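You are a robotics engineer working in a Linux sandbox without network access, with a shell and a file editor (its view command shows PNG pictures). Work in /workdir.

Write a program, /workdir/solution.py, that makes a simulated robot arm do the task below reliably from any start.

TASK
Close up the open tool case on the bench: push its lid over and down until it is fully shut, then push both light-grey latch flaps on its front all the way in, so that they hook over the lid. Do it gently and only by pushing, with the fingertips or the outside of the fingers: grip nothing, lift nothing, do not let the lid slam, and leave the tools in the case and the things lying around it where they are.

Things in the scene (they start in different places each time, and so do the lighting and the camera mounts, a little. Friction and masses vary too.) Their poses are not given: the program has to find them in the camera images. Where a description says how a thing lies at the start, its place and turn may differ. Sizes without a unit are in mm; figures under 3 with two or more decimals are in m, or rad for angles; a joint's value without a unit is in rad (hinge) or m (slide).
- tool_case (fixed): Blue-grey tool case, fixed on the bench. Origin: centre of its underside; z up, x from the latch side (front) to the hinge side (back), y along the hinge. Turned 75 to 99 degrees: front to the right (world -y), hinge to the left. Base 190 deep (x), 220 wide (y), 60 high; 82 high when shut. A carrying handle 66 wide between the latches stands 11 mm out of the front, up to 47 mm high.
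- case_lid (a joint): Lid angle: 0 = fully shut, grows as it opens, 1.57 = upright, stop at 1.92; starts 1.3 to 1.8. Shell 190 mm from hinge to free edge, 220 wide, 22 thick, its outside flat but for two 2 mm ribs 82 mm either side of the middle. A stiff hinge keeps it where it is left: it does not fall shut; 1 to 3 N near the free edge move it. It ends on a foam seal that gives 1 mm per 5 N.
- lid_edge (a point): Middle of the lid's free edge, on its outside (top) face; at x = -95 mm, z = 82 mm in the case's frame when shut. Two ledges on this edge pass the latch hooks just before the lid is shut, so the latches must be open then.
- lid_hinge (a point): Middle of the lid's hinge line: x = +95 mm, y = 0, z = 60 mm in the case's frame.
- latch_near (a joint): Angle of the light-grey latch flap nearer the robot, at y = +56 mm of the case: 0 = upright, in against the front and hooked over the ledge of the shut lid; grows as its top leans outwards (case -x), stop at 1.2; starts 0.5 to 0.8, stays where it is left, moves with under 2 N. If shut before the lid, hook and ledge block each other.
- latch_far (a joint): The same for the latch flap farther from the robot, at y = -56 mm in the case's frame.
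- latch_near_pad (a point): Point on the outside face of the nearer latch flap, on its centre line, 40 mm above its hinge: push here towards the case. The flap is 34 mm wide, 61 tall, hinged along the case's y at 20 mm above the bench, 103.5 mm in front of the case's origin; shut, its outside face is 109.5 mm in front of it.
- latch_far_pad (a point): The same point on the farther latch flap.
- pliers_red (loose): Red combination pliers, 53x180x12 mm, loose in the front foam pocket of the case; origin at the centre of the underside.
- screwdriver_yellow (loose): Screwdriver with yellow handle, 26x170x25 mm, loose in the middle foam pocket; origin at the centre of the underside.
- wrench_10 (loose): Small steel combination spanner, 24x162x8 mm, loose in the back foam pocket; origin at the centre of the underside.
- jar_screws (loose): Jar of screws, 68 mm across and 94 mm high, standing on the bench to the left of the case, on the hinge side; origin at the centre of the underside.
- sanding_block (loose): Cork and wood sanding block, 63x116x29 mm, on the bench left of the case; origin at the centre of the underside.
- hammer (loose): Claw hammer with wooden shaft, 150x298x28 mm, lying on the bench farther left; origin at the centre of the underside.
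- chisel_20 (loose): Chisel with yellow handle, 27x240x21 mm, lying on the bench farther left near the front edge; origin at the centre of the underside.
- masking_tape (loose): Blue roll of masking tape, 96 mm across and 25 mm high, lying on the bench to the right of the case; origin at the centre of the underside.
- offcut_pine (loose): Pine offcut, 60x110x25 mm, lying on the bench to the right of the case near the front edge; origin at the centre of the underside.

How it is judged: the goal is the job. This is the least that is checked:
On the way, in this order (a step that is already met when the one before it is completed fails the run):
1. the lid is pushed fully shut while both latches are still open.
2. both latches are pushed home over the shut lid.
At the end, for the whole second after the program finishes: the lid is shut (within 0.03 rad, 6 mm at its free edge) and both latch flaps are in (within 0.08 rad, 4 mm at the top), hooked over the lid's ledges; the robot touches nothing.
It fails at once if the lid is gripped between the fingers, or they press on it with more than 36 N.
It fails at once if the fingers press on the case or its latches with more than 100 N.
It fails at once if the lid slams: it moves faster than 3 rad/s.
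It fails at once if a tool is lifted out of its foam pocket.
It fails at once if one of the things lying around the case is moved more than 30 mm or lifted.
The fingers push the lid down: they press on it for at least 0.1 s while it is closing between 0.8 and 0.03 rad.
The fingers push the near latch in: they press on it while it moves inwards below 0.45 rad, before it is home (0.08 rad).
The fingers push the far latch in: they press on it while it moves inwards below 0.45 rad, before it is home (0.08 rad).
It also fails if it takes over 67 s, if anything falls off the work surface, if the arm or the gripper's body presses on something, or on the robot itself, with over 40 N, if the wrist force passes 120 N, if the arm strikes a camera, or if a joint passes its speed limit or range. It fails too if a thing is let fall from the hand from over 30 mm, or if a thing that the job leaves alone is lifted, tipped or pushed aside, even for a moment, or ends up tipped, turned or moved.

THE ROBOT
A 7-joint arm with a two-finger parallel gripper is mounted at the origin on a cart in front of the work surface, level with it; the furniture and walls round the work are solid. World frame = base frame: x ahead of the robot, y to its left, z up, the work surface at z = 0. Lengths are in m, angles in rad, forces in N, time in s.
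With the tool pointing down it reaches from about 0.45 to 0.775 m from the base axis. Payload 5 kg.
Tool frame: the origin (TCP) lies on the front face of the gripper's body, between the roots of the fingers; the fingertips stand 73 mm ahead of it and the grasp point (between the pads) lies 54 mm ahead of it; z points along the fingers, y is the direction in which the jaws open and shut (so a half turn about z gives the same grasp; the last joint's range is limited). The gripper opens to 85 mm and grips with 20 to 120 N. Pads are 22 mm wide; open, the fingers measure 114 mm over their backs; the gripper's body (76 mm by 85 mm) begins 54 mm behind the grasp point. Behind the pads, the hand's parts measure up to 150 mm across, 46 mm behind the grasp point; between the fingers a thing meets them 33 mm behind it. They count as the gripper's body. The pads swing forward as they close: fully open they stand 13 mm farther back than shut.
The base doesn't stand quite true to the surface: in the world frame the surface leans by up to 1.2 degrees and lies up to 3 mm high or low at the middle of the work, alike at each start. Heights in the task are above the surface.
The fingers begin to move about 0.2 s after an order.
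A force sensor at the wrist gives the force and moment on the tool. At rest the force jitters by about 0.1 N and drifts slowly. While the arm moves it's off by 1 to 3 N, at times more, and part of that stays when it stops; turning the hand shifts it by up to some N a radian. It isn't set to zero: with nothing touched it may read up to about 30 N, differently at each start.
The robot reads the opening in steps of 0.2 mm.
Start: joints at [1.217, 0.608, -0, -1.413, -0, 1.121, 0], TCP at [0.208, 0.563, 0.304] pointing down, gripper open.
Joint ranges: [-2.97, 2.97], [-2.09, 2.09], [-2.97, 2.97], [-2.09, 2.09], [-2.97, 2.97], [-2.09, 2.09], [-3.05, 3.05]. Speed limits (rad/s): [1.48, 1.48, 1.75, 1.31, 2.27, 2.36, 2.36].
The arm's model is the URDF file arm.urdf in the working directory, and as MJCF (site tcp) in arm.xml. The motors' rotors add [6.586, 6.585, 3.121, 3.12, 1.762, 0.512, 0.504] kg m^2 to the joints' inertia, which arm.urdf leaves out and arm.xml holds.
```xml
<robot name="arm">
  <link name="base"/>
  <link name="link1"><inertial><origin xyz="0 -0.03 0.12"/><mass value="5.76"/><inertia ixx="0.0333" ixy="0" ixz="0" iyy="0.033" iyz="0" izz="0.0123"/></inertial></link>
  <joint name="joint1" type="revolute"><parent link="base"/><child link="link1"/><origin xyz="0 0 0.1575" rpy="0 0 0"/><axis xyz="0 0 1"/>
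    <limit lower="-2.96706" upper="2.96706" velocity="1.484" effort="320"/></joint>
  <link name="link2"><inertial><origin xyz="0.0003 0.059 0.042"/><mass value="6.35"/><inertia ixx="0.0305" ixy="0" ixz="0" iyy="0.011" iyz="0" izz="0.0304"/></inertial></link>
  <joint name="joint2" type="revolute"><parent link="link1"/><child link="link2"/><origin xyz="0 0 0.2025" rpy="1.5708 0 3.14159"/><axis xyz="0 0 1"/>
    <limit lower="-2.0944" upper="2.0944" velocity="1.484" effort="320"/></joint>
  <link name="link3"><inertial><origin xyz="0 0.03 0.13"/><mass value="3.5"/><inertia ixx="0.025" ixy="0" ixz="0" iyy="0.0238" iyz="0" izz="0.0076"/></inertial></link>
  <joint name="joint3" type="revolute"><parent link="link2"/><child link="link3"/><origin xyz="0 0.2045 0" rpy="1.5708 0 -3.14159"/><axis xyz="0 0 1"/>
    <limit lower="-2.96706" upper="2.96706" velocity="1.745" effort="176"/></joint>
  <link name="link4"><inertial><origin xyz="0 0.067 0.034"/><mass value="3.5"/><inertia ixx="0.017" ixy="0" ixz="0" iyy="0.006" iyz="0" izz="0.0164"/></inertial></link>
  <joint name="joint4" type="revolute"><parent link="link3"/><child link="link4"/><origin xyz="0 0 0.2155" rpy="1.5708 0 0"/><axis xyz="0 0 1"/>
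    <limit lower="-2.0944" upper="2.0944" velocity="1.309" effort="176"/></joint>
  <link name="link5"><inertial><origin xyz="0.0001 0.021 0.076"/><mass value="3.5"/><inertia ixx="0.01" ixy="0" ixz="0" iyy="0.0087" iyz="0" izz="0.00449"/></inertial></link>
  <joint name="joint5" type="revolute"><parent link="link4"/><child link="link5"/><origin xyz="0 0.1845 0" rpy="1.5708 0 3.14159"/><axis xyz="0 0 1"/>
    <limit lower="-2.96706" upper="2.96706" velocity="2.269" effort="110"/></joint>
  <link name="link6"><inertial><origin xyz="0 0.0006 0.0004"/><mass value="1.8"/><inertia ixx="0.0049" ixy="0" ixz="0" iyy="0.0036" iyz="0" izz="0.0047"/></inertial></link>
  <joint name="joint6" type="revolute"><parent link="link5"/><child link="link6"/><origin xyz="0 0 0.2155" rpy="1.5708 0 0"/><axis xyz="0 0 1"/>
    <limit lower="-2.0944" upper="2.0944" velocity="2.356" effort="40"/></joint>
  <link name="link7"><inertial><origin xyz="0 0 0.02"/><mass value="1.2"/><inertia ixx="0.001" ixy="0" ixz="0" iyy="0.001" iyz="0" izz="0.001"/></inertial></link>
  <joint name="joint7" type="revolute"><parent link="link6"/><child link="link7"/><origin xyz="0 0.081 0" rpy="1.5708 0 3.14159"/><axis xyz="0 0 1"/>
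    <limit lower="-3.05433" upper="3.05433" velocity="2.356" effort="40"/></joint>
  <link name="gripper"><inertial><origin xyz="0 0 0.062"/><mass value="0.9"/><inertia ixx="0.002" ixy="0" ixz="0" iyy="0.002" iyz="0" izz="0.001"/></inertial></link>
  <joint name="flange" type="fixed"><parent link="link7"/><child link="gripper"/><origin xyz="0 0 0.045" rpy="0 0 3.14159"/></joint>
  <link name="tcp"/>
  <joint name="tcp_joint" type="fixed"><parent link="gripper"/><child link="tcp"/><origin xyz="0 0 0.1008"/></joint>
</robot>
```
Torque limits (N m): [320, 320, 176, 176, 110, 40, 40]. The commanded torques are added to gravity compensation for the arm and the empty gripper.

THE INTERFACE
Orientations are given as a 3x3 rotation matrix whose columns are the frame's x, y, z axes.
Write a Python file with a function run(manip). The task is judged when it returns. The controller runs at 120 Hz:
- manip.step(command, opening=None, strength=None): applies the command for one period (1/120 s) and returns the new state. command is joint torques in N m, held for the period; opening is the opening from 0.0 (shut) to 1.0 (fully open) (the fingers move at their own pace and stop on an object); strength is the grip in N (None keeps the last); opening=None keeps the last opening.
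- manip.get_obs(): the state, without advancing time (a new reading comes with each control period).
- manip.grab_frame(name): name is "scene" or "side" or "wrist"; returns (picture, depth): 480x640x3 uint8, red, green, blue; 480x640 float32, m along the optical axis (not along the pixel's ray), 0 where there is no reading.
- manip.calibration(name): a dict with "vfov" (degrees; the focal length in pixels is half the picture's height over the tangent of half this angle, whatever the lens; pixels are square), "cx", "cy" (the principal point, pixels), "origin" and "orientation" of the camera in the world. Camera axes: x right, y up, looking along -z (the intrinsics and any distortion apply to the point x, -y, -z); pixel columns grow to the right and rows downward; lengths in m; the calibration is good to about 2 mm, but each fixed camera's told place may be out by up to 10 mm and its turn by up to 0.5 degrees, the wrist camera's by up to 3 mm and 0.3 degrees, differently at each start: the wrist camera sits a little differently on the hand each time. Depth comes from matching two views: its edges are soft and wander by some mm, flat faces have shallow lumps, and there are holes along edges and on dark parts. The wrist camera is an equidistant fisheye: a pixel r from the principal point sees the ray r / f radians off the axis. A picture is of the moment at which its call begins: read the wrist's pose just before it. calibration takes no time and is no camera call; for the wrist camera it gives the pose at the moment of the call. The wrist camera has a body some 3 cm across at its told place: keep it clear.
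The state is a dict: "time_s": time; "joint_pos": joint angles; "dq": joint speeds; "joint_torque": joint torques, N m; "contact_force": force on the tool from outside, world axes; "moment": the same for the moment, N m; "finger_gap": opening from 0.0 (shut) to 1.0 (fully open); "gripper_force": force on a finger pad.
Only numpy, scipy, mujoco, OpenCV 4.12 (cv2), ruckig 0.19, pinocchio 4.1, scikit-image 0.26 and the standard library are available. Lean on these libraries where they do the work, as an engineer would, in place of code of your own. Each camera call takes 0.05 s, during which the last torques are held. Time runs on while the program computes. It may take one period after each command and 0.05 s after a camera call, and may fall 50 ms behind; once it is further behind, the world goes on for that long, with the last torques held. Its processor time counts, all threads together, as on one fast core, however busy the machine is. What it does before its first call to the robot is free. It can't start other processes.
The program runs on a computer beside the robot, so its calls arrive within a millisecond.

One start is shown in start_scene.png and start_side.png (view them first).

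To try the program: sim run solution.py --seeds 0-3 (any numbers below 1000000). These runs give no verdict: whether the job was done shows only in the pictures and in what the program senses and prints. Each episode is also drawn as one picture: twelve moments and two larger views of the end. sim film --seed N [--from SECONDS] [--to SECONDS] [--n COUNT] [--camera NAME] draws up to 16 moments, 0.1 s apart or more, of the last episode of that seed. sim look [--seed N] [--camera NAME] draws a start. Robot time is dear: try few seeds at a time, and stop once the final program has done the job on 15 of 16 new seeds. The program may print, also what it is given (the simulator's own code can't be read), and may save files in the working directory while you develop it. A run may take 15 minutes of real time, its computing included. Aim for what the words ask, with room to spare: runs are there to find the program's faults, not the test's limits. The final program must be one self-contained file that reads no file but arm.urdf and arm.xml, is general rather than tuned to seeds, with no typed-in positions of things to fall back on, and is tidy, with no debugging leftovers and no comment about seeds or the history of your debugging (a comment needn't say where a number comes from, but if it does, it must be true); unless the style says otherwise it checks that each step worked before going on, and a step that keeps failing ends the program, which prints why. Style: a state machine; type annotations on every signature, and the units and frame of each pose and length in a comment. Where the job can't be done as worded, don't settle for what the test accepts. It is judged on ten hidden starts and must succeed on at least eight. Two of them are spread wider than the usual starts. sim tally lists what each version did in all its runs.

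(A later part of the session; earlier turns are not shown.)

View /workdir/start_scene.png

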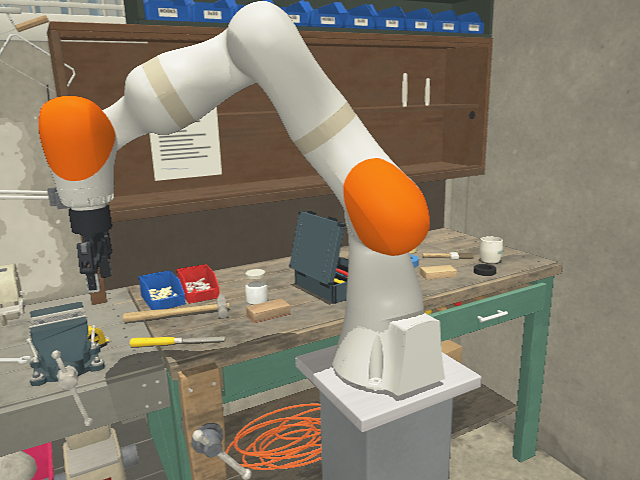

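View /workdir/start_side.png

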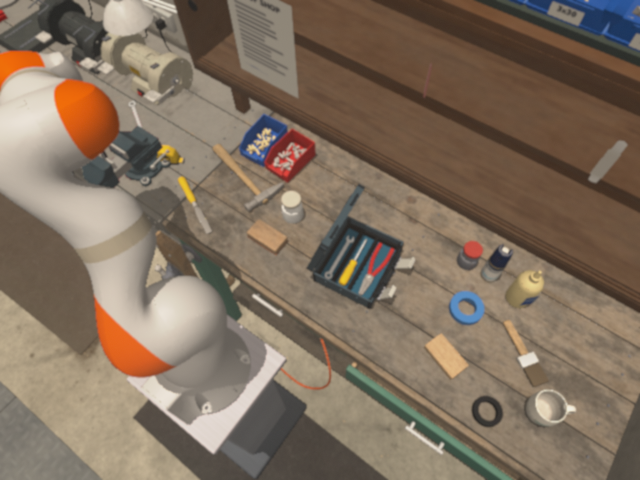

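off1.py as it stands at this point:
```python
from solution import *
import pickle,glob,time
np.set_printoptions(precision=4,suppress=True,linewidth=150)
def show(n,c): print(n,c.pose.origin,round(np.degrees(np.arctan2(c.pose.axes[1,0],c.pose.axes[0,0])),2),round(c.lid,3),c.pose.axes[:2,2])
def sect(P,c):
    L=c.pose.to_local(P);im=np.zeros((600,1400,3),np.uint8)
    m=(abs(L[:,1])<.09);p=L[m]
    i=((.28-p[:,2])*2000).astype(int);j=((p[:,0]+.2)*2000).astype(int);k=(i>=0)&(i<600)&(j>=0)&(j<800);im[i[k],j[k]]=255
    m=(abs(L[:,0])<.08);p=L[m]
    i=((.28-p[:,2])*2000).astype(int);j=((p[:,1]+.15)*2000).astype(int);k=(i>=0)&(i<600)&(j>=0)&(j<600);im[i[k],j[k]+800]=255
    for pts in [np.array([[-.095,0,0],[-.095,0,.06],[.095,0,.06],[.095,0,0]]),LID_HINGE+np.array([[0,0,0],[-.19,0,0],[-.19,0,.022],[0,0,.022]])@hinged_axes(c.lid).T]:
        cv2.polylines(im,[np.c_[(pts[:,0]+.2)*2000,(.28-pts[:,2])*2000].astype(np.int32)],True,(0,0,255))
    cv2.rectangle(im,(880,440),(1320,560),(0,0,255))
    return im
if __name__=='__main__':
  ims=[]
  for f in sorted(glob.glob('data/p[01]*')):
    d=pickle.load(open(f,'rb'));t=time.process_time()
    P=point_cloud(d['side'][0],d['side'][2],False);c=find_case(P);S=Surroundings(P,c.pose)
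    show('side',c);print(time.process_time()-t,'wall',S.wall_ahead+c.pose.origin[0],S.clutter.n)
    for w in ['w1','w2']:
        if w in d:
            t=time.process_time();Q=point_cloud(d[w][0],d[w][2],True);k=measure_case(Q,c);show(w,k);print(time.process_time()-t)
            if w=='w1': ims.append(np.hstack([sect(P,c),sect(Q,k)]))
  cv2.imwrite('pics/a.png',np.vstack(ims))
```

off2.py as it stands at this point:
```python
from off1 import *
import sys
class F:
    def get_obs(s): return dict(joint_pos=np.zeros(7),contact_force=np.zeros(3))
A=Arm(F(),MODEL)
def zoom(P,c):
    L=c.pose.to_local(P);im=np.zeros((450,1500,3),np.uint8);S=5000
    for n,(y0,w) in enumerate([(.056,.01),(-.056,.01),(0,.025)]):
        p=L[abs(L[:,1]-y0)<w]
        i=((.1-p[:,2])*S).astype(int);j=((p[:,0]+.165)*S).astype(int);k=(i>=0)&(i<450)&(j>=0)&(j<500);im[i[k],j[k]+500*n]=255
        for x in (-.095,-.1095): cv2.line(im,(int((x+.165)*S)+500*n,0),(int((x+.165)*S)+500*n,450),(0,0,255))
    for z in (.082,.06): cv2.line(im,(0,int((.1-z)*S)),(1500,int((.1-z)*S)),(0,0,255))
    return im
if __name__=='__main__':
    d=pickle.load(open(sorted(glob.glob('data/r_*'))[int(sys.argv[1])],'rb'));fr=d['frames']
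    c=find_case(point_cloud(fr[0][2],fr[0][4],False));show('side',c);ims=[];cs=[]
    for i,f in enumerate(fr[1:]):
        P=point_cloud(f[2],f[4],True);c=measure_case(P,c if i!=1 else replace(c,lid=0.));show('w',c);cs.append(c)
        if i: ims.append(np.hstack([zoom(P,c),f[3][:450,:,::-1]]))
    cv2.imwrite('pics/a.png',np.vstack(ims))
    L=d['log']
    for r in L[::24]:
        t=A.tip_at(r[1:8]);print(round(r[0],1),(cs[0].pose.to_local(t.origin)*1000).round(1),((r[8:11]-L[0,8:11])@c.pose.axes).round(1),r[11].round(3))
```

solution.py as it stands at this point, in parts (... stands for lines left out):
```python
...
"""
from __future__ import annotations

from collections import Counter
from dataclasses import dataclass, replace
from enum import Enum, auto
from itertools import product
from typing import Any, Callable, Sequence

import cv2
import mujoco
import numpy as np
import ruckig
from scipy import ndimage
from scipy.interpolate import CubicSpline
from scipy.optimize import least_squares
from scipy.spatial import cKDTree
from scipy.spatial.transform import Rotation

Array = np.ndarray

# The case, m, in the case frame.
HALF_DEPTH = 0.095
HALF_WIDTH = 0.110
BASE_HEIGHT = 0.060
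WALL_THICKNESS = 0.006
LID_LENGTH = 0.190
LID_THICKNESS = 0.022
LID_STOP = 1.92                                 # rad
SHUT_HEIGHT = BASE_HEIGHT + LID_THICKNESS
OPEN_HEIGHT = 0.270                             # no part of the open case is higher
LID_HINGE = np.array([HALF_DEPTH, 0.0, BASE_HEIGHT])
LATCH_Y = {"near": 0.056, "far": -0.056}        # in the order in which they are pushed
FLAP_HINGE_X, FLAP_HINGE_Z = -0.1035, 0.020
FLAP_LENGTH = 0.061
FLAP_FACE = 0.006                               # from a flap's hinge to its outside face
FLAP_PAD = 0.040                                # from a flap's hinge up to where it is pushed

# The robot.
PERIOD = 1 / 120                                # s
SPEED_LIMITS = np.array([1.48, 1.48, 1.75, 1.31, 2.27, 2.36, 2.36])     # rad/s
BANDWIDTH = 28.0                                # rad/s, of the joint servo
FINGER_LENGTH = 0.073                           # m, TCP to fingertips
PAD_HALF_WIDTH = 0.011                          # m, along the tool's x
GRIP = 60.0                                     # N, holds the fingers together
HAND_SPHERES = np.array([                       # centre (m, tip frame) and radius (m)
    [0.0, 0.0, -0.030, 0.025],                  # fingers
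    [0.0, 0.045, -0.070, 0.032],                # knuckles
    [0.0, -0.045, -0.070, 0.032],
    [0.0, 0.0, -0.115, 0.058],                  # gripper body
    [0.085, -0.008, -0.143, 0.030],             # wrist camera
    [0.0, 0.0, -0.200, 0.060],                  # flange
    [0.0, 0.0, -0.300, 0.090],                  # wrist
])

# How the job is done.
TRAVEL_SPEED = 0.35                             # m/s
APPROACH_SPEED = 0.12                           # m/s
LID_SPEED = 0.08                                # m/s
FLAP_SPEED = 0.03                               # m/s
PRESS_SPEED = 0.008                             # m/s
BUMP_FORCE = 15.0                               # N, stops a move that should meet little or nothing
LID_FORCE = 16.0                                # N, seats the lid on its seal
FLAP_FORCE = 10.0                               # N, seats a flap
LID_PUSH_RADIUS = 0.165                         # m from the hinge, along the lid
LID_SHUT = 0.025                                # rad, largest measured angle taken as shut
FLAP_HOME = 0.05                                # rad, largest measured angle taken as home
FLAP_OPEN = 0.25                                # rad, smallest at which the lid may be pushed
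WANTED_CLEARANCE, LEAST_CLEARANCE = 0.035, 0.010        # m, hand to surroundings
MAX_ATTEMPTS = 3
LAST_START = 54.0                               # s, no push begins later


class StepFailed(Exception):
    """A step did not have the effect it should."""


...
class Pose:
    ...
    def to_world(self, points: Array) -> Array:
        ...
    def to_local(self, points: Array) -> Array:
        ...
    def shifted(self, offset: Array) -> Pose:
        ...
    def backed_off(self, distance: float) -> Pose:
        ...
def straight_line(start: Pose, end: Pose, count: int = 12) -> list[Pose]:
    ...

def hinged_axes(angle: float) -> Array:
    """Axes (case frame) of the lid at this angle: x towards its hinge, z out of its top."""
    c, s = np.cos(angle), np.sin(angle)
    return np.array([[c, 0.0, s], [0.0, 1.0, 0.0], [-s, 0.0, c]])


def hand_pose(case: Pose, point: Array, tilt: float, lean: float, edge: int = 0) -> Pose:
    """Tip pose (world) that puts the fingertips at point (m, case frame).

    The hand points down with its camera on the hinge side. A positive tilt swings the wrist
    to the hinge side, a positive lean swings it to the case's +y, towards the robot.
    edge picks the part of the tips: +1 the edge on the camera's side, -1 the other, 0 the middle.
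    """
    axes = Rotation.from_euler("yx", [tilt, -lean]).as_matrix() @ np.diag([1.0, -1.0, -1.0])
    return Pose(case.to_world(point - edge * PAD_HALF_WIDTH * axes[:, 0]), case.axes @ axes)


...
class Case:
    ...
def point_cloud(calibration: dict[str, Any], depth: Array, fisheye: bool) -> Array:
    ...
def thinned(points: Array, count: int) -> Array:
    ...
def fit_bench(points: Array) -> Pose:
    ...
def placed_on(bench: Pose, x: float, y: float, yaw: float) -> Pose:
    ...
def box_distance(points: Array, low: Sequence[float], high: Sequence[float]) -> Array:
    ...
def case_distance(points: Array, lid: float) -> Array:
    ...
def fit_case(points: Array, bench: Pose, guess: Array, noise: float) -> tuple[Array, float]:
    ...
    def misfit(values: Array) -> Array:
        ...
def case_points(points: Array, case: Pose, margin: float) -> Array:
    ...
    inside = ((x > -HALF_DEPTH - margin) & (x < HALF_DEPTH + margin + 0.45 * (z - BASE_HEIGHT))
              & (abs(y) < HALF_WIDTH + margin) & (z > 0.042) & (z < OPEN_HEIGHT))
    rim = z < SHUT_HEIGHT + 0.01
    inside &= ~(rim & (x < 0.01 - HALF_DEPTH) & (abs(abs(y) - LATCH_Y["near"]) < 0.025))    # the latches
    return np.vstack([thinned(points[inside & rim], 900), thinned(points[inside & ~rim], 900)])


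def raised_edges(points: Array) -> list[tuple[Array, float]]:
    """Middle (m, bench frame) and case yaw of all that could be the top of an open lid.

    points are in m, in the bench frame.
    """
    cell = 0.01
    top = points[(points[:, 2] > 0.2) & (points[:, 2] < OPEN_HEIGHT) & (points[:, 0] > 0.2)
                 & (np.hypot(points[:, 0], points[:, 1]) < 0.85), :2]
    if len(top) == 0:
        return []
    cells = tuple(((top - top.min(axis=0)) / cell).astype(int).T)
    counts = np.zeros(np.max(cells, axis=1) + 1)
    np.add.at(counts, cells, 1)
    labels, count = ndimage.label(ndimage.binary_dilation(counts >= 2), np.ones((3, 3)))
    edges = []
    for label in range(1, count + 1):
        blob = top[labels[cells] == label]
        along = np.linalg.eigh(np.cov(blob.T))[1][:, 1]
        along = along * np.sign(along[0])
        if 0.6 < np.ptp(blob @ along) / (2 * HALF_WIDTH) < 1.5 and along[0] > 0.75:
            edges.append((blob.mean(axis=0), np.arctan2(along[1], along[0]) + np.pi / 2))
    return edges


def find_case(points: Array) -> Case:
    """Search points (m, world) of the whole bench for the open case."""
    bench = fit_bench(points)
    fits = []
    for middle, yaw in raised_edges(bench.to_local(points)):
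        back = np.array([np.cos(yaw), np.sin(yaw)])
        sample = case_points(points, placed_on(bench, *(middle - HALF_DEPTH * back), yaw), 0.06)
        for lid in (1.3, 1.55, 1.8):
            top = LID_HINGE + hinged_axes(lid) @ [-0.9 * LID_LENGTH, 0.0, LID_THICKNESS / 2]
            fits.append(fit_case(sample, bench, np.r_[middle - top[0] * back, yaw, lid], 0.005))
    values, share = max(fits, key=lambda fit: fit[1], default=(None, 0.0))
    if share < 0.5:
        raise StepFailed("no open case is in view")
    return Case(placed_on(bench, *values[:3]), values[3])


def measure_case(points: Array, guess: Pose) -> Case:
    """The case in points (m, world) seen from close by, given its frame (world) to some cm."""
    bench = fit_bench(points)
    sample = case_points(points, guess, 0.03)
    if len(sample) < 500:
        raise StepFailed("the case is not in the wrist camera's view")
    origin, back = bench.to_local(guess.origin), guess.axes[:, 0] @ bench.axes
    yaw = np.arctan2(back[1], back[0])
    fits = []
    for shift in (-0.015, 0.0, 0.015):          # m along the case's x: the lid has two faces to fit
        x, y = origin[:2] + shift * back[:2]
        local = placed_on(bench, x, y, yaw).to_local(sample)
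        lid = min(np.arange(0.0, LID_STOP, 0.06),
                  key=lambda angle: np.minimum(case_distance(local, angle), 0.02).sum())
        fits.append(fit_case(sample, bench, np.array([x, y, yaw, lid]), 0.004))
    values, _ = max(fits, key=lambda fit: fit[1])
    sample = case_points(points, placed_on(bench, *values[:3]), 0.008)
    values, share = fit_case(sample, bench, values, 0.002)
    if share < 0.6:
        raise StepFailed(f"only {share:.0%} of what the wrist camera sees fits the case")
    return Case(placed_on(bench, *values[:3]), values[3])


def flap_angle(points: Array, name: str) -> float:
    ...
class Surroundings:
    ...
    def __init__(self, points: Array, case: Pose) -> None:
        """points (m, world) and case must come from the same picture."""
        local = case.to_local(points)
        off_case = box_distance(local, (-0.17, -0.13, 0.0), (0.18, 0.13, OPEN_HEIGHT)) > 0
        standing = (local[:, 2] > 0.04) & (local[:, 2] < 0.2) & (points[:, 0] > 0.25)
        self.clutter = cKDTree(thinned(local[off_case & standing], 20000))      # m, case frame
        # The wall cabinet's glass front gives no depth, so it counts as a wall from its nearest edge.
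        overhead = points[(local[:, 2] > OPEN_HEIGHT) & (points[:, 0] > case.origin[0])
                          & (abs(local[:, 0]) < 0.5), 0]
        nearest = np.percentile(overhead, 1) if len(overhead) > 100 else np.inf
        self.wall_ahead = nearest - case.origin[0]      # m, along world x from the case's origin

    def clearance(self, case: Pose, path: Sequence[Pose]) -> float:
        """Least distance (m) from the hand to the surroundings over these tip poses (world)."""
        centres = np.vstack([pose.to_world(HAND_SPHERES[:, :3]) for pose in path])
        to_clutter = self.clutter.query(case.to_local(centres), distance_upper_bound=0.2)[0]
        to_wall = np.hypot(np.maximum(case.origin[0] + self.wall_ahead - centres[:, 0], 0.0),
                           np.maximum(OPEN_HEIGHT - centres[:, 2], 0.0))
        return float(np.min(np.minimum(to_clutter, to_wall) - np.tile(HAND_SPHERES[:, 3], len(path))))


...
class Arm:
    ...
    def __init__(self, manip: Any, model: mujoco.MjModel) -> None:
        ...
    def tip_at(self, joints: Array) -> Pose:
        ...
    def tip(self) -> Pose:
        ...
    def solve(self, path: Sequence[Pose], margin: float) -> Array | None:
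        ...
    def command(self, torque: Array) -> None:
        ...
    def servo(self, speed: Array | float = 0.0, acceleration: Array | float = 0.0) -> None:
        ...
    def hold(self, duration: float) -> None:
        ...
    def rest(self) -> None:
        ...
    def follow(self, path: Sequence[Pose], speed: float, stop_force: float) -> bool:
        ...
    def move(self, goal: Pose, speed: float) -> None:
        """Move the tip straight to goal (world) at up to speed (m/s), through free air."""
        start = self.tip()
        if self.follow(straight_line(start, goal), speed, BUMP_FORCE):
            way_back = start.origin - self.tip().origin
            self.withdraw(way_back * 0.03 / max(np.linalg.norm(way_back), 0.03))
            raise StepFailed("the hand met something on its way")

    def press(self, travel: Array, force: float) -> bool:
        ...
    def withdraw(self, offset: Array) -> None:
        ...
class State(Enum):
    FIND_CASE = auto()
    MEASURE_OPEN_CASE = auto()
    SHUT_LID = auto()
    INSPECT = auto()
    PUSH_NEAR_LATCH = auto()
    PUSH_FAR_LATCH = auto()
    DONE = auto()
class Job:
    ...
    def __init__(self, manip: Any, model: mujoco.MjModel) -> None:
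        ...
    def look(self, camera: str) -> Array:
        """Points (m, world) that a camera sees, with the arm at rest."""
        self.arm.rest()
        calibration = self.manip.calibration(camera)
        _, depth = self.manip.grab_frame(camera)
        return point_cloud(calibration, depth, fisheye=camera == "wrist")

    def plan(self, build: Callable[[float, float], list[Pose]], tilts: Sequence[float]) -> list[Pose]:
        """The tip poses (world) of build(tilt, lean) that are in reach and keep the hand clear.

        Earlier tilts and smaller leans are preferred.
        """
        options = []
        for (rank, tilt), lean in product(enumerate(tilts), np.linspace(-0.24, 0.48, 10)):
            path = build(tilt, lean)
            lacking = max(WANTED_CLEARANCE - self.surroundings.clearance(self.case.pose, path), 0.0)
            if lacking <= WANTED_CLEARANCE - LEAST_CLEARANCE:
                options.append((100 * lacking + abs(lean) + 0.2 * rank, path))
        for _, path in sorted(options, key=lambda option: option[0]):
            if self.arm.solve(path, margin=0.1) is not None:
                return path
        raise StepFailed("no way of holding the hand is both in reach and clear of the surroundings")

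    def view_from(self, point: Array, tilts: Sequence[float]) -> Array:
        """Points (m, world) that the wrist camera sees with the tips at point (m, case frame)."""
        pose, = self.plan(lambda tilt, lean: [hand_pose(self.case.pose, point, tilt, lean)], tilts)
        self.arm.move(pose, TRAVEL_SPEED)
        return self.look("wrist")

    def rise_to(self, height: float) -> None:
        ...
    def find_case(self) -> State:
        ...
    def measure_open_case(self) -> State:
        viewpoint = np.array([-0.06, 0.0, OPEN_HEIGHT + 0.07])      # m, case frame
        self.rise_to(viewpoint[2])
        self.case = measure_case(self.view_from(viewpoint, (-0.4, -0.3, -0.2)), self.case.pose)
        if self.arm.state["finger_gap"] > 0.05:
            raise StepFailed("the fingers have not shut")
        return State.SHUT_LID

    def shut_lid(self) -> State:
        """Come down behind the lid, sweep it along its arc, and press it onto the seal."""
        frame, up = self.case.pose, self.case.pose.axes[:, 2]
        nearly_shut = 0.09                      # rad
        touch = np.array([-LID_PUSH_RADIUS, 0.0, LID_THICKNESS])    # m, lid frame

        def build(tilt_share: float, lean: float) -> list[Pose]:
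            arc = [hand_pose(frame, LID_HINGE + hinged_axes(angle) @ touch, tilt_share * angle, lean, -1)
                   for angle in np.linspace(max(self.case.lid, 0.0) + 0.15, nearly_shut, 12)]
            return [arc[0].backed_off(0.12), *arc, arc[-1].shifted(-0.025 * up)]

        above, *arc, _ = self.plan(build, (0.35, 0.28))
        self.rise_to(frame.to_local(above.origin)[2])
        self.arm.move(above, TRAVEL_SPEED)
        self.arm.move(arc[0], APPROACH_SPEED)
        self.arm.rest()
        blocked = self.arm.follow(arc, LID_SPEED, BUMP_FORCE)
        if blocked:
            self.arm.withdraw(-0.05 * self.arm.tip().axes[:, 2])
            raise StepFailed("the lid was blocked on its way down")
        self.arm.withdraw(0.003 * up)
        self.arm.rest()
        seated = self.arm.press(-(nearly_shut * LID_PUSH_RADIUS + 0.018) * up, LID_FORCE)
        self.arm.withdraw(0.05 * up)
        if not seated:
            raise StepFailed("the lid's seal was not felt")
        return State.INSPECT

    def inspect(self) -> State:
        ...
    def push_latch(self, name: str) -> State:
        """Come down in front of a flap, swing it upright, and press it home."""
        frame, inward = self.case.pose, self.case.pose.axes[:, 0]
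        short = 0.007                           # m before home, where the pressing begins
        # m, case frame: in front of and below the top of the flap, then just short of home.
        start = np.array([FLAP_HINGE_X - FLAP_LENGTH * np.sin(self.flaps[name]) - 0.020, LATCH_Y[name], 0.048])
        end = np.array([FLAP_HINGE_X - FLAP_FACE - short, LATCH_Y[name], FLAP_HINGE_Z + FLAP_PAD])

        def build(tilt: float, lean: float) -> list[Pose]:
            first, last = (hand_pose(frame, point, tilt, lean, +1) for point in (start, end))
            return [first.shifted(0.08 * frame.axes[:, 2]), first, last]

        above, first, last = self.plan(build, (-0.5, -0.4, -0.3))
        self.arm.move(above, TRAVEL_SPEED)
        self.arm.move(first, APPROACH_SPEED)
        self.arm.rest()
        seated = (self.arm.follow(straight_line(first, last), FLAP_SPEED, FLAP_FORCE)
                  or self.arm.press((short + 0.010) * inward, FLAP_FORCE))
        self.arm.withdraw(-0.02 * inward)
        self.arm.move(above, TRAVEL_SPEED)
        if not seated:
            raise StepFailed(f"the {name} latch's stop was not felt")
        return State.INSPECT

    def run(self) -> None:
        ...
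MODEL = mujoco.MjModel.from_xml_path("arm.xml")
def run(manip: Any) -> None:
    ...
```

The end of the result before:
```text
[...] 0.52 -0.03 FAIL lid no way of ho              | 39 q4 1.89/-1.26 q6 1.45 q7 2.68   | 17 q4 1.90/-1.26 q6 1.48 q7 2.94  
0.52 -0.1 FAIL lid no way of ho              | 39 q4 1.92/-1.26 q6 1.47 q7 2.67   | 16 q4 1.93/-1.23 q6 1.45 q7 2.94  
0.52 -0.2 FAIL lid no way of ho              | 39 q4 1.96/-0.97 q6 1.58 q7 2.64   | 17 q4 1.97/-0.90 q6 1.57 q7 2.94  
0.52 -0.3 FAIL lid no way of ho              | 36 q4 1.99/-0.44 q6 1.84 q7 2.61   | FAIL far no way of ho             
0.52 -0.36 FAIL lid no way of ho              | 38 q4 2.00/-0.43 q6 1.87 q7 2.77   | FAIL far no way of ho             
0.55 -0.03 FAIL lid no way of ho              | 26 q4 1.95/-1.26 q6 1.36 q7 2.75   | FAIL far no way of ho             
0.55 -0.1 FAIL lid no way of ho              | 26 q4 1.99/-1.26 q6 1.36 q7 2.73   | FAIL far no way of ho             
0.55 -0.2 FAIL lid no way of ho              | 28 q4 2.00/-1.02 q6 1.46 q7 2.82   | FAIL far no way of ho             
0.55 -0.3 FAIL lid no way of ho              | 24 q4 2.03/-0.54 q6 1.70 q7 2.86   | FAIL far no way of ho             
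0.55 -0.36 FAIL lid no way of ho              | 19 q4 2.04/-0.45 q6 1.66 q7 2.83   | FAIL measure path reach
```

```bash
cd /workdir; python - <<'E'
s=open('solution.py').read()
def rep(a,b,n=1):
    global s
    assert s.count(a)==n,a
    s=s.replace(a,b)
a=s.index("def hand_pose");b=s.index("# ------",a)
s=s[:a]+'''def hand_pose(case: Pose, point: Array, tilt: float, wrist_x: float, edge: int = 0) -> Pose:
    """Tip pose (world) that puts the fingertips at point (m, case frame).

    The hand points down with its camera on the hinge side, and a positive tilt swings the
    wrist to that side. It also leans along the hinge until the wrist is at wrist_x (m, world),
    for there is little room between the arm's shortest reach and the cabinet over the bench.
    edge picks the part of the tips: +1 the edge on the camera's side, -1 the other, 0 the middle.
    """
    ahead = (wrist_x - case.to_world(point)[0]) / TIP_TO_WRIST - np.sin(tilt) * case.axes[0, 0]
    lean = np.arcsin(np.clip(ahead / (np.cos(tilt) * case.axes[0, 1]), -np.sin(MAX_LEAN), np.sin(MAX_LEAN)))
    axes = Rotation.from_euler("yx", [tilt, -lean]).as_matrix() @ np.diag([1.0, -1.0, -1.0])
    return Pose(case.to_world(point - edge * PAD_HALF_WIDTH * axes[:, 0]), case.axes @ axes)


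'''+s[b:]
rep("PAD_HALF_WIDTH = 0.011 ","TIP_TO_WRIST = 0.300                            # m, fingertips to the centre of the wrist\nPAD_HALF_WIDTH = 0.011 ")
rep("    [0.0, 0.0, -0.300, 0.090],                  # wrist","    [0.0, 0.0, -TIP_TO_WRIST, 0.090],           # wrist")
rep("MAX_ATTEMPTS = 3\n","MAX_LEAN = 0.6                                  # rad, of the hand along the hinge\nMAX_ATTEMPTS = 3\n")
rep('''build(tilt, lean) that are in reach and keep the hand clear.

        Earlier tilts and smaller leans are preferred.''','''build(tilt, wrist_x) that are in reach and keep the hand clear.

        Clearance counts most; after that, earlier tilts and less lean are preferred.''')
rep('''        for (rank, tilt), lean in product(enumerate(tilts), np.linspace(-0.24, 0.48, 10)):
            path = build(tilt, lean)
''','''        wrist_places = self.case.pose.origin[0] + np.arange(-0.12, 0.10, 0.015)     # m, world x
        for (rank, tilt), wrist_x in product(enumerate(tilts), wrist_places):
            path = build(tilt, wrist_x)
            lean = max(abs(pose.axes[:, 2] @ self.case.pose.axes[:, 1]) for pose in path)
''')
rep("100 * lacking + abs(lean) +","100 * lacking + lean +")
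rep("lambda tilt, lean: [hand_pose(self.case.pose, point, tilt, lean)]","lambda tilt, wrist_x: [hand_pose(self.case.pose, point, tilt, wrist_x)]")
rep("def build(tilt_share: float, lean: float)","def build(tilt_share: float, wrist_x: float)")
rep("tilt_share * angle, lean, -1)","tilt_share * angle, wrist_x, -1)")
rep("def build(tilt: float, lean: float)","def build(tilt: float, wrist_x: float)")
rep("point, tilt, lean, +1)","point, tilt, wrist_x, +1)")
rep('''        """Move the tip straight to goal (world) at up to speed (m/s), through free air."""
        start = self.tip()
        if self.follow(straight_line(start, goal), speed, BUMP_FORCE):
''','''        """Move the tip to goal (world) at up to speed (m/s), through free air.

        The way is straight, or arched upwards where a line would pass too near the shoulder.
        """
        start = self.tip()
        line = straight_line(start, goal)
        for arch in (0.0, 0.04, 0.08, 0.12, 0.16):      # m
            path = [pose.shifted(np.array([0.0, 0.0, arch * np.sin(phase)]))
                    for pose, phase in zip(line, np.linspace(0.0, np.pi, len(line)))]
            if self.solve(path, margin=0.05) is not None:
                break
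        if self.follow(path, speed, BUMP_FORCE):
''')
rep('''    sample = case_points(points, placed_on(bench, *values[:3]), 0.008)
    values, share = fit_case(sample, bench, values, 0.002)
''','''    for noise in (0.003, 0.002):
        sample = case_points(points, placed_on(bench, *values[:3]), 0.01)
        values, share = fit_case(sample, bench, values, noise)
''')
rep("short = 0.007 ","short = 0.008 ")
open('solution.py','w').write(s)
E
OMP_NUM_THREADS=1 python off4.py;OMP_NUM_THREADS=1 python off3.py; python - <<'E'
from off1 import *
im=np.zeros((900,1700,3),np.uint8)
for f in sorted(glob.glob('data/p[01]*')):
    d=pickle.load(open(f,'rb'));P=point_cloud(d['side'][0],d['side'][2],False)
    B=fit_bench(P).to_local(P);p=B[(B[:,2]>.2)&(B[:,2]<.27)&(B[:,0]>.2)&(np.hypot(B[:,0],B[:,1])<.85)]
    for q in p: cv2.circle(im,(int((.85-q[1])*1000),int((.9-q[0])*1000)),1,(255,255,255))
cv2.imwrite('pics/a.png',im)
E
```

View /workdir/pics/a.png

```text
0.4 -0.03 102 q4 2.00/-1.26 q6 1.66 q7 2.49  | 91 q4 2.00/-1.26 q6 1.56 q7 2.63   | 59 q4 2.01/-1.22 q6 1.92 q7 2.78  
0.4 -0.1 90 q4 1.99/-1.26 q6 1.56 q7 2.49   | 106 q4 2.01/-1.26 q6 1.45 q7 2.72  | 59 q4 2.03/-1.26 q6 1.81 q7 2.80  
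0.4 -0.2 97 q4 1.98/-1.26 q6 1.42 q7 2.55   | 107 q4 2.02/-1.15 q6 1.50 q7 2.72  | 59 q4 1.98/-1.05 q6 1.68 q7 2.83  
0.4 -0.3 102 q4 1.98/-0.96 q6 1.51 q7 2.54  | 107 q4 2.03/-0.72 q6 1.65 q7 2.72  | 59 q4 2.00/-0.59 q6 1.79 q7 2.85  
0.4 -0.36 103 q4 1.99/-0.63 q6 1.67 q7 2.53  | 110 q4 2.04/-0.44 q6 1.82 q7 2.72  | 58 q4 2.01/-0.41 q6 1.88 q7 2.85  
0.44 -0.03 62 q4 2.00/-1.20 q6 1.69 q7 2.42   | 66 q4 2.01/-1.26 q6 1.44 q7 2.65   | 48 q4 1.95/-1.23 q6 1.84 q7 2.82  
0.44 -0.1 62 q4 2.00/-1.26 q6 1.58 q7 2.50   | 66 q4 2.03/-1.26 q6 1.41 q7 2.66   | 48 q4 1.98/-1.26 q6 1.68 q7 2.83  
0.44 -0.2 62 q4 2.02/-1.24 q6 1.44 q7 2.49   | 67 q4 1.98/-1.02 q6 1.51 q7 2.67   | 48 q4 2.01/-0.99 q6 1.62 q7 2.82  
0.44 -0.3 63 q4 2.03/-0.84 q6 1.54 q7 2.49   | 67 q4 2.00/-0.53 q6 1.72 q7 2.67   | 49 q4 2.04/-0.48 q6 1.88 q7 2.79  
0.44 -0.36 63 q4 2.04/-0.45 q6 1.74 q7 2.48   | 104 q4 2.01/-0.41 q6 1.90 q7 2.76  | 68 q4 1.98/-0.41 q6 1.84 q7 2.93  
0.48 -0.03 35 q4 2.00/-1.13 q6 1.68 q7 2.44   | 41 q4 1.95/-1.26 q6 1.46 q7 2.59   | 37 q4 1.96/-1.26 q6 1.69 q7 2.93  
0.48 -0.1 35 q4 2.02/-1.26 q6 1.57 q7 2.44   | 41 q4 1.98/-1.25 q6 1.42 q7 2.60   | 38 q4 1.94/-1.24 q6 1.59 q7 2.92  
0.48 -0.2 35 q4 1.97/-1.13 q6 1.42 q7 2.44   | 41 q4 2.01/-0.94 q6 1.53 q7 2.61   | 38 q4 1.97/-0.92 q6 1.64 q7 2.89  
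0.48 -0.3 36 q4 1.99/-0.69 q6 1.59 q7 2.43   | 57 q4 2.03/-0.48 q6 1.76 q7 2.61   | 37 q4 2.00/-0.41 q6 1.82 q7 2.92  
0.48 -0.36 36 q4 2.00/-0.47 q6 1.72 q7 2.44   | 72 q4 1.97/-0.42 q6 1.78 q7 2.83   | 37 q4 2.01/-0.40 q6 1.91 q7 2.88  
0.52 -0.03 FAIL lid no way of ho              | 43 q4 1.90/-1.26 q6 1.43 q7 2.63   | 16 q4 1.92/-1.19 q6 1.72 q7 2.90  
0.52 -0.1 FAIL lid no way of ho              | 44 q4 1.93/-1.26 q6 1.45 q7 2.62   | 16 q4 1.95/-1.24 q6 1.62 q7 2.91  
0.52 -0.2 FAIL lid no way of ho              | 44 q4 1.96/-0.96 q6 1.58 q7 2.62   | 17 q4 1.98/-0.91 q6 1.54 q7 2.93  
0.52 -0.3 11 q4 2.03/-0.49 q6 1.67 q7 2.37   | 35 q4 2.00/-0.41 q6 1.85 q7 2.59   | 10 q4 2.01/-0.46 q6 1.73 q7 2.92  
0.52 -0.36 11 q4 2.04/-0.50 q6 1.78 q7 2.51   | 36 q4 2.01/-0.40 q6 1.84 q7 2.75   | FAIL far no way of ho             
0.55 -0.03 FAIL lid no way of ho              | 27 q4 1.98/-1.26 q6 1.36 q7 2.77   | FAIL far no way of ho             
0.55 -0.1 FAIL lid no way of ho              | 27 q4 1.97/-1.26 q6 1.36 q7 2.76   | FAIL far no way of ho             
0.55 -0.2 FAIL lid no way of ho              | 28 q4 2.00/-1.01 q6 1.45 q7 2.82   | FAIL far no way of ho             
0.55 -0.3 FAIL lid no way of ho              | 26 q4 2.03/-0.55 q6 1.70 q7 2.93   | FAIL far no way of ho             
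0.55 -0.36 FAIL lid no way of ho              | 24 q4 2.04/-0.41 q6 1.69 q7 2.94   | FAIL far no way of ho             
side [ 0.4528 -0.2271 -0.0003] 88.11 1.471 [ 0.0006 -0.0006]
 band 647 147 1
   [0.   0.   0.   0.   1.45] [0.626, None] share 0.93 t 0.17 perturb [0.16 0.08 0.   0.15 0.  ]
   [ 1.137  0.939 -0.12  -0.044  1.452] [0.711, 0.701] share 0.96 t 0.11 perturb [0.07 0.65 0.   0.05 0.  ]
side [ 0.4811 -0.1055 -0.0008] 78.39 1.785 [ 0.006 -0.011]
 band 1030 157 1
   [ 0.     0.     0.    -0.     1.787] [0.753, None] share 0.97 t 0.15 perturb [0.01 0.7  0.   0.03 0.  ]
   [1.175 0.775 0.625 0.14  1.789] [0.797, None] share 0.92 t 0.1 perturb [0.08 0.11 0.   0.06 0.  ]
side [ 0.4817 -0.1048 -0.0012] 78.66 1.787 [ 0.0061 -0.0127]
 band 1015 131 1
   [0.   0.   0.   0.   1.79] [0.721, None] share 0.97 t 0.12 perturb [0.02 0.1  0.   0.02 0.  ]
   [-3.357  1.581 -0.083  0.521 -0.004] [0.704, 0.494] share 0.99 t 0.07 perturb [0.24 5.29 0.   0.44 0.  ]
   [-3.138  2.66  -0.113 -0.05  -0.003] [0.02, 0.537] share 1.0 t 0.12 perturb [0.27 5.23 0.   0.26 0.  ]
   [-3.559 -2.284 -0.05  -0.143 -0.004] [0.01, 0.011] share 1.0 t 0.09 perturb [0.21 5.51 0.   0.26 0.  ]
```

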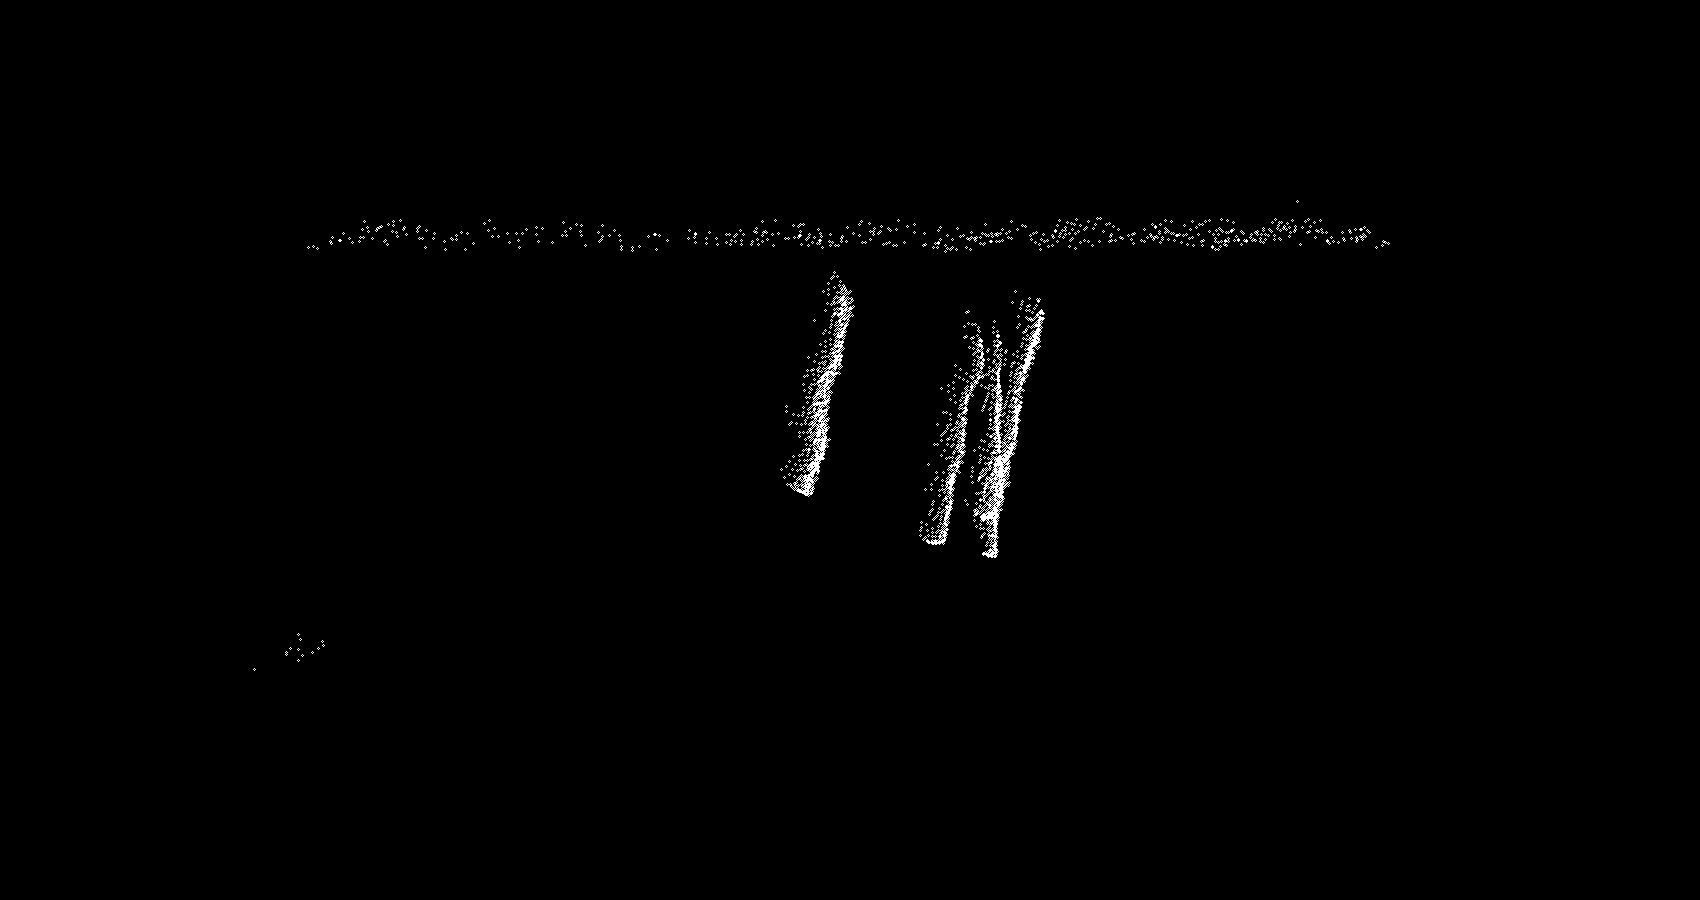

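```bash
cd /workdir; python - <<'E'
s=open('solution.py').read()
def rep(a,b,n=1):
    global s
    assert s.count(a)==n,a
    s=s.replace(a,b)
rep('''def raised_edges(''','''def cabinet_front(points: Array) -> float:
    """World x (m) of the nearest thing that hangs over the bench, in points (m, world)."""
    overhead = points[(points[:, 2] > OPEN_HEIGHT + 0.02) & (points[:, 0] > SHORTEST_REACH)
                      & (abs(points[:, 1]) < LONGEST_REACH / 2), 0]
    return float(np.percentile(overhead, 1)) if len(overhead) > 100 else np.inf


def raised_edges(''')
rep("BANDWIDTH = ","SHORTEST_REACH, LONGEST_REACH = 0.45, 0.775     # m from the base axis, tool down\nBANDWIDTH = ")
rep("raised_edges(bench.to_local(points)):","raised_edges(bench.to_local(points[points[:, 0] < cabinet_front(points)])):")
a=s.index("        # The wall cabinet's glass");b=s.index("    def clearance")
s=s[:a]+'''        # Depth shows only the cabinet's edges and inside, so its whole front counts as a wall.
        self.wall_ahead = cabinet_front(points) - case.origin[0]    # m, along world x from the case

'''+s[b:]
rep("""def plan(self, build: Callable[[float, float], list[Pose]], tilts: Sequence[float]) -> list[Pose]:""","""def plan(self, build: Callable[[Style, float], list[Pose]], styles: Sequence[Style]) -> list[Pose]:""")
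rep("build(tilt, wrist_x) that are","build(style, wrist_x) that are")
rep("earlier tilts and less","earlier styles and less")
rep("""(rank, tilt), wrist_x in product(enumerate(tilts), wrist_places):
            path = build(tilt, wrist_x)""","""(rank, style), wrist_x in product(enumerate(styles), wrist_places):
            path = build(style, wrist_x)""")
rep("Array = np.ndarray\n","Array = np.ndarray\nStyle = TypeVar(\"Style\")\n")
rep("Callable, Sequence","Callable, Sequence, TypeVar")
rep("""        touch = np.array([-LID_PUSH_RADIUS, 0.0, LID_THICKNESS])    # m, lid frame

        def build(tilt_share: float, wrist_x: float) -> list[Pose]:
""","""
        def build(style: tuple[float, float], wrist_x: float) -> list[Pose]:
            tilt_share, y = style               # the hand's tilt over the lid's angle; m, case frame
            touch = np.array([-LID_PUSH_RADIUS, y, LID_THICKNESS])      # m, lid frame
""")
rep("self.plan(build, (0.35, 0.28))","self.plan(build, ((0.35, 0.0), (0.35, 0.05), (0.28, 0.0), (0.28, 0.05)))")
rep("""        if self.arm.state["finger_gap"] > 0.05:""","""        x, y, _ = self.case.pose.origin
        print(f"{self.arm.state['time_s']:.1f} s: case at ({x:.3f}, {y:.3f}) m, lid {self.case.lid:.2f} rad")
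        if self.arm.state["finger_gap"] > 0.05:""")
open('solution.py','w').write(s)
E
OMP_NUM_THREADS=1 python off4.py | tail -10;OMP_NUM_THREADS=1 python off3.py | grep -A1 side; cat solution.py tail.py > dev.py; sim run dev.py --seeds 6; sim run dev.py --seeds 14;  sim run dev.py --seeds 2
```

```text
0.0 s: case at (0.550, -0.200) m, lid 1.90 rad
0.55 -0.2 26 q4 1.96/-0.97 q6 1.45 q7 2.33   | 27 q4 2.00/-1.01 q6 1.45 q7 2.82   | FAIL far no way of ho             
0.0 s: case at (0.550, -0.300) m, lid 1.90 rad
0.0 s: case at (0.550, -0.300) m, lid 1.30 rad
0.0 s: case at (0.550, -0.300) m, lid 1.90 rad
0.55 -0.3 26 q4 2.00/-0.43 q6 1.65 q7 2.33   | 26 q4 2.03/-0.55 q6 1.70 q7 2.93   | FAIL far no way of ho             
0.0 s: case at (0.550, -0.360) m, lid 1.90 rad
0.0 s: case at (0.550, -0.360) m, lid 1.30 rad
0.0 s: case at (0.550, -0.360) m, lid 1.90 rad
0.55 -0.36 26 q4 2.01/-0.45 q6 1.75 q7 2.54   | 24 q4 2.04/-0.41 q6 1.69 q7 2.94   | FAIL far no way of ho             
side [ 0.4528 -0.2271 -0.0003] 88.11 1.471 [ 0.0006 -0.0006]
 band 647 147 1
--
side [ 0.4803 -0.1052 -0.0008] 78.38 1.784 [ 0.006 -0.011]
 band 1030 157 1
--
side [ 0.4817 -0.1048 -0.0012] 78.66 1.787 [ 0.0061 -0.0127]
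 band 1015 131 1
seed 6: ran (38.27 s, 0.57 s of it while the program computed)
  peaks (forces smoothed over 0.04 s; joint_speed as a share of its limit): {'wrist_N': 15.37, 'joint_speed': 0.53}
  printed:
    6.6 s: case at (0.414, -0.258) m, lid 1.30 rad
    19.3 s: lid -0.000, near latch 0.517, far latch 0.734 rad
    27.8 s: lid -0.000, near latch -0.010, far latch 0.724 rad
    36.6 s: lid 0.000, near latch 0.003, far latch 0.000 rad
    Done: the lid is shut and both latches are home.
seed 6 drawn, picture: /workdir/pics/film_6_6.png
1 run
seed 14: ran (49.93 s, 0.78 s of it while the program computed)
  peaks (forces smoothed over 0.04 s; joint_speed as a share of its limit): {'wrist_N': 15.23, 'joint_speed': 0.51}
  printed:
    7.0 s: case at (0.523, -0.205) m, lid 1.42 rad
    20.8 s: lid -0.007, near latch 0.640, far latch 0.741 rad
    29.4 s: lid -0.007, near latch 0.014, far latch 0.742 rad
    35.7 s: lid -0.007, near latch 0.007, far latch 0.705 rad
    42.0 s: lid -0.008, near latch -0.014, far latch 0.702 rad
    48.3 s: lid -0.007, near latch -0.002, far latch 0.684 rad
    Giving up: PUSH_FAR_LATCH did not work in 3 attempts (the camera shows it is not home).
seed 14 drawn, picture: /workdir/pics/film_7_14.png
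1 run
seed 2: ran (38.58 s, 0.56 s of it while the program computed)
  peaks (forces smoothed over 0.04 s; joint_speed as a share of its limit): {'wrist_N': 15.41, 'joint_speed': 0.51}
  printed:
    6.5 s: case at (0.463, -0.277) m, lid 1.79 rad
    20.4 s: lid -0.001, near latch 0.671, far latch 0.570 rad
    28.7 s: lid -0.001, near latch -0.010, far latch 0.587 rad
    36.9 s: lid -0.002, near latch -0.008, far latch 0.004 rad
    Done: the lid is shut and both latches are home.
seed 2 drawn, picture: /workdir/pics/film_8_2.png
1 run
```

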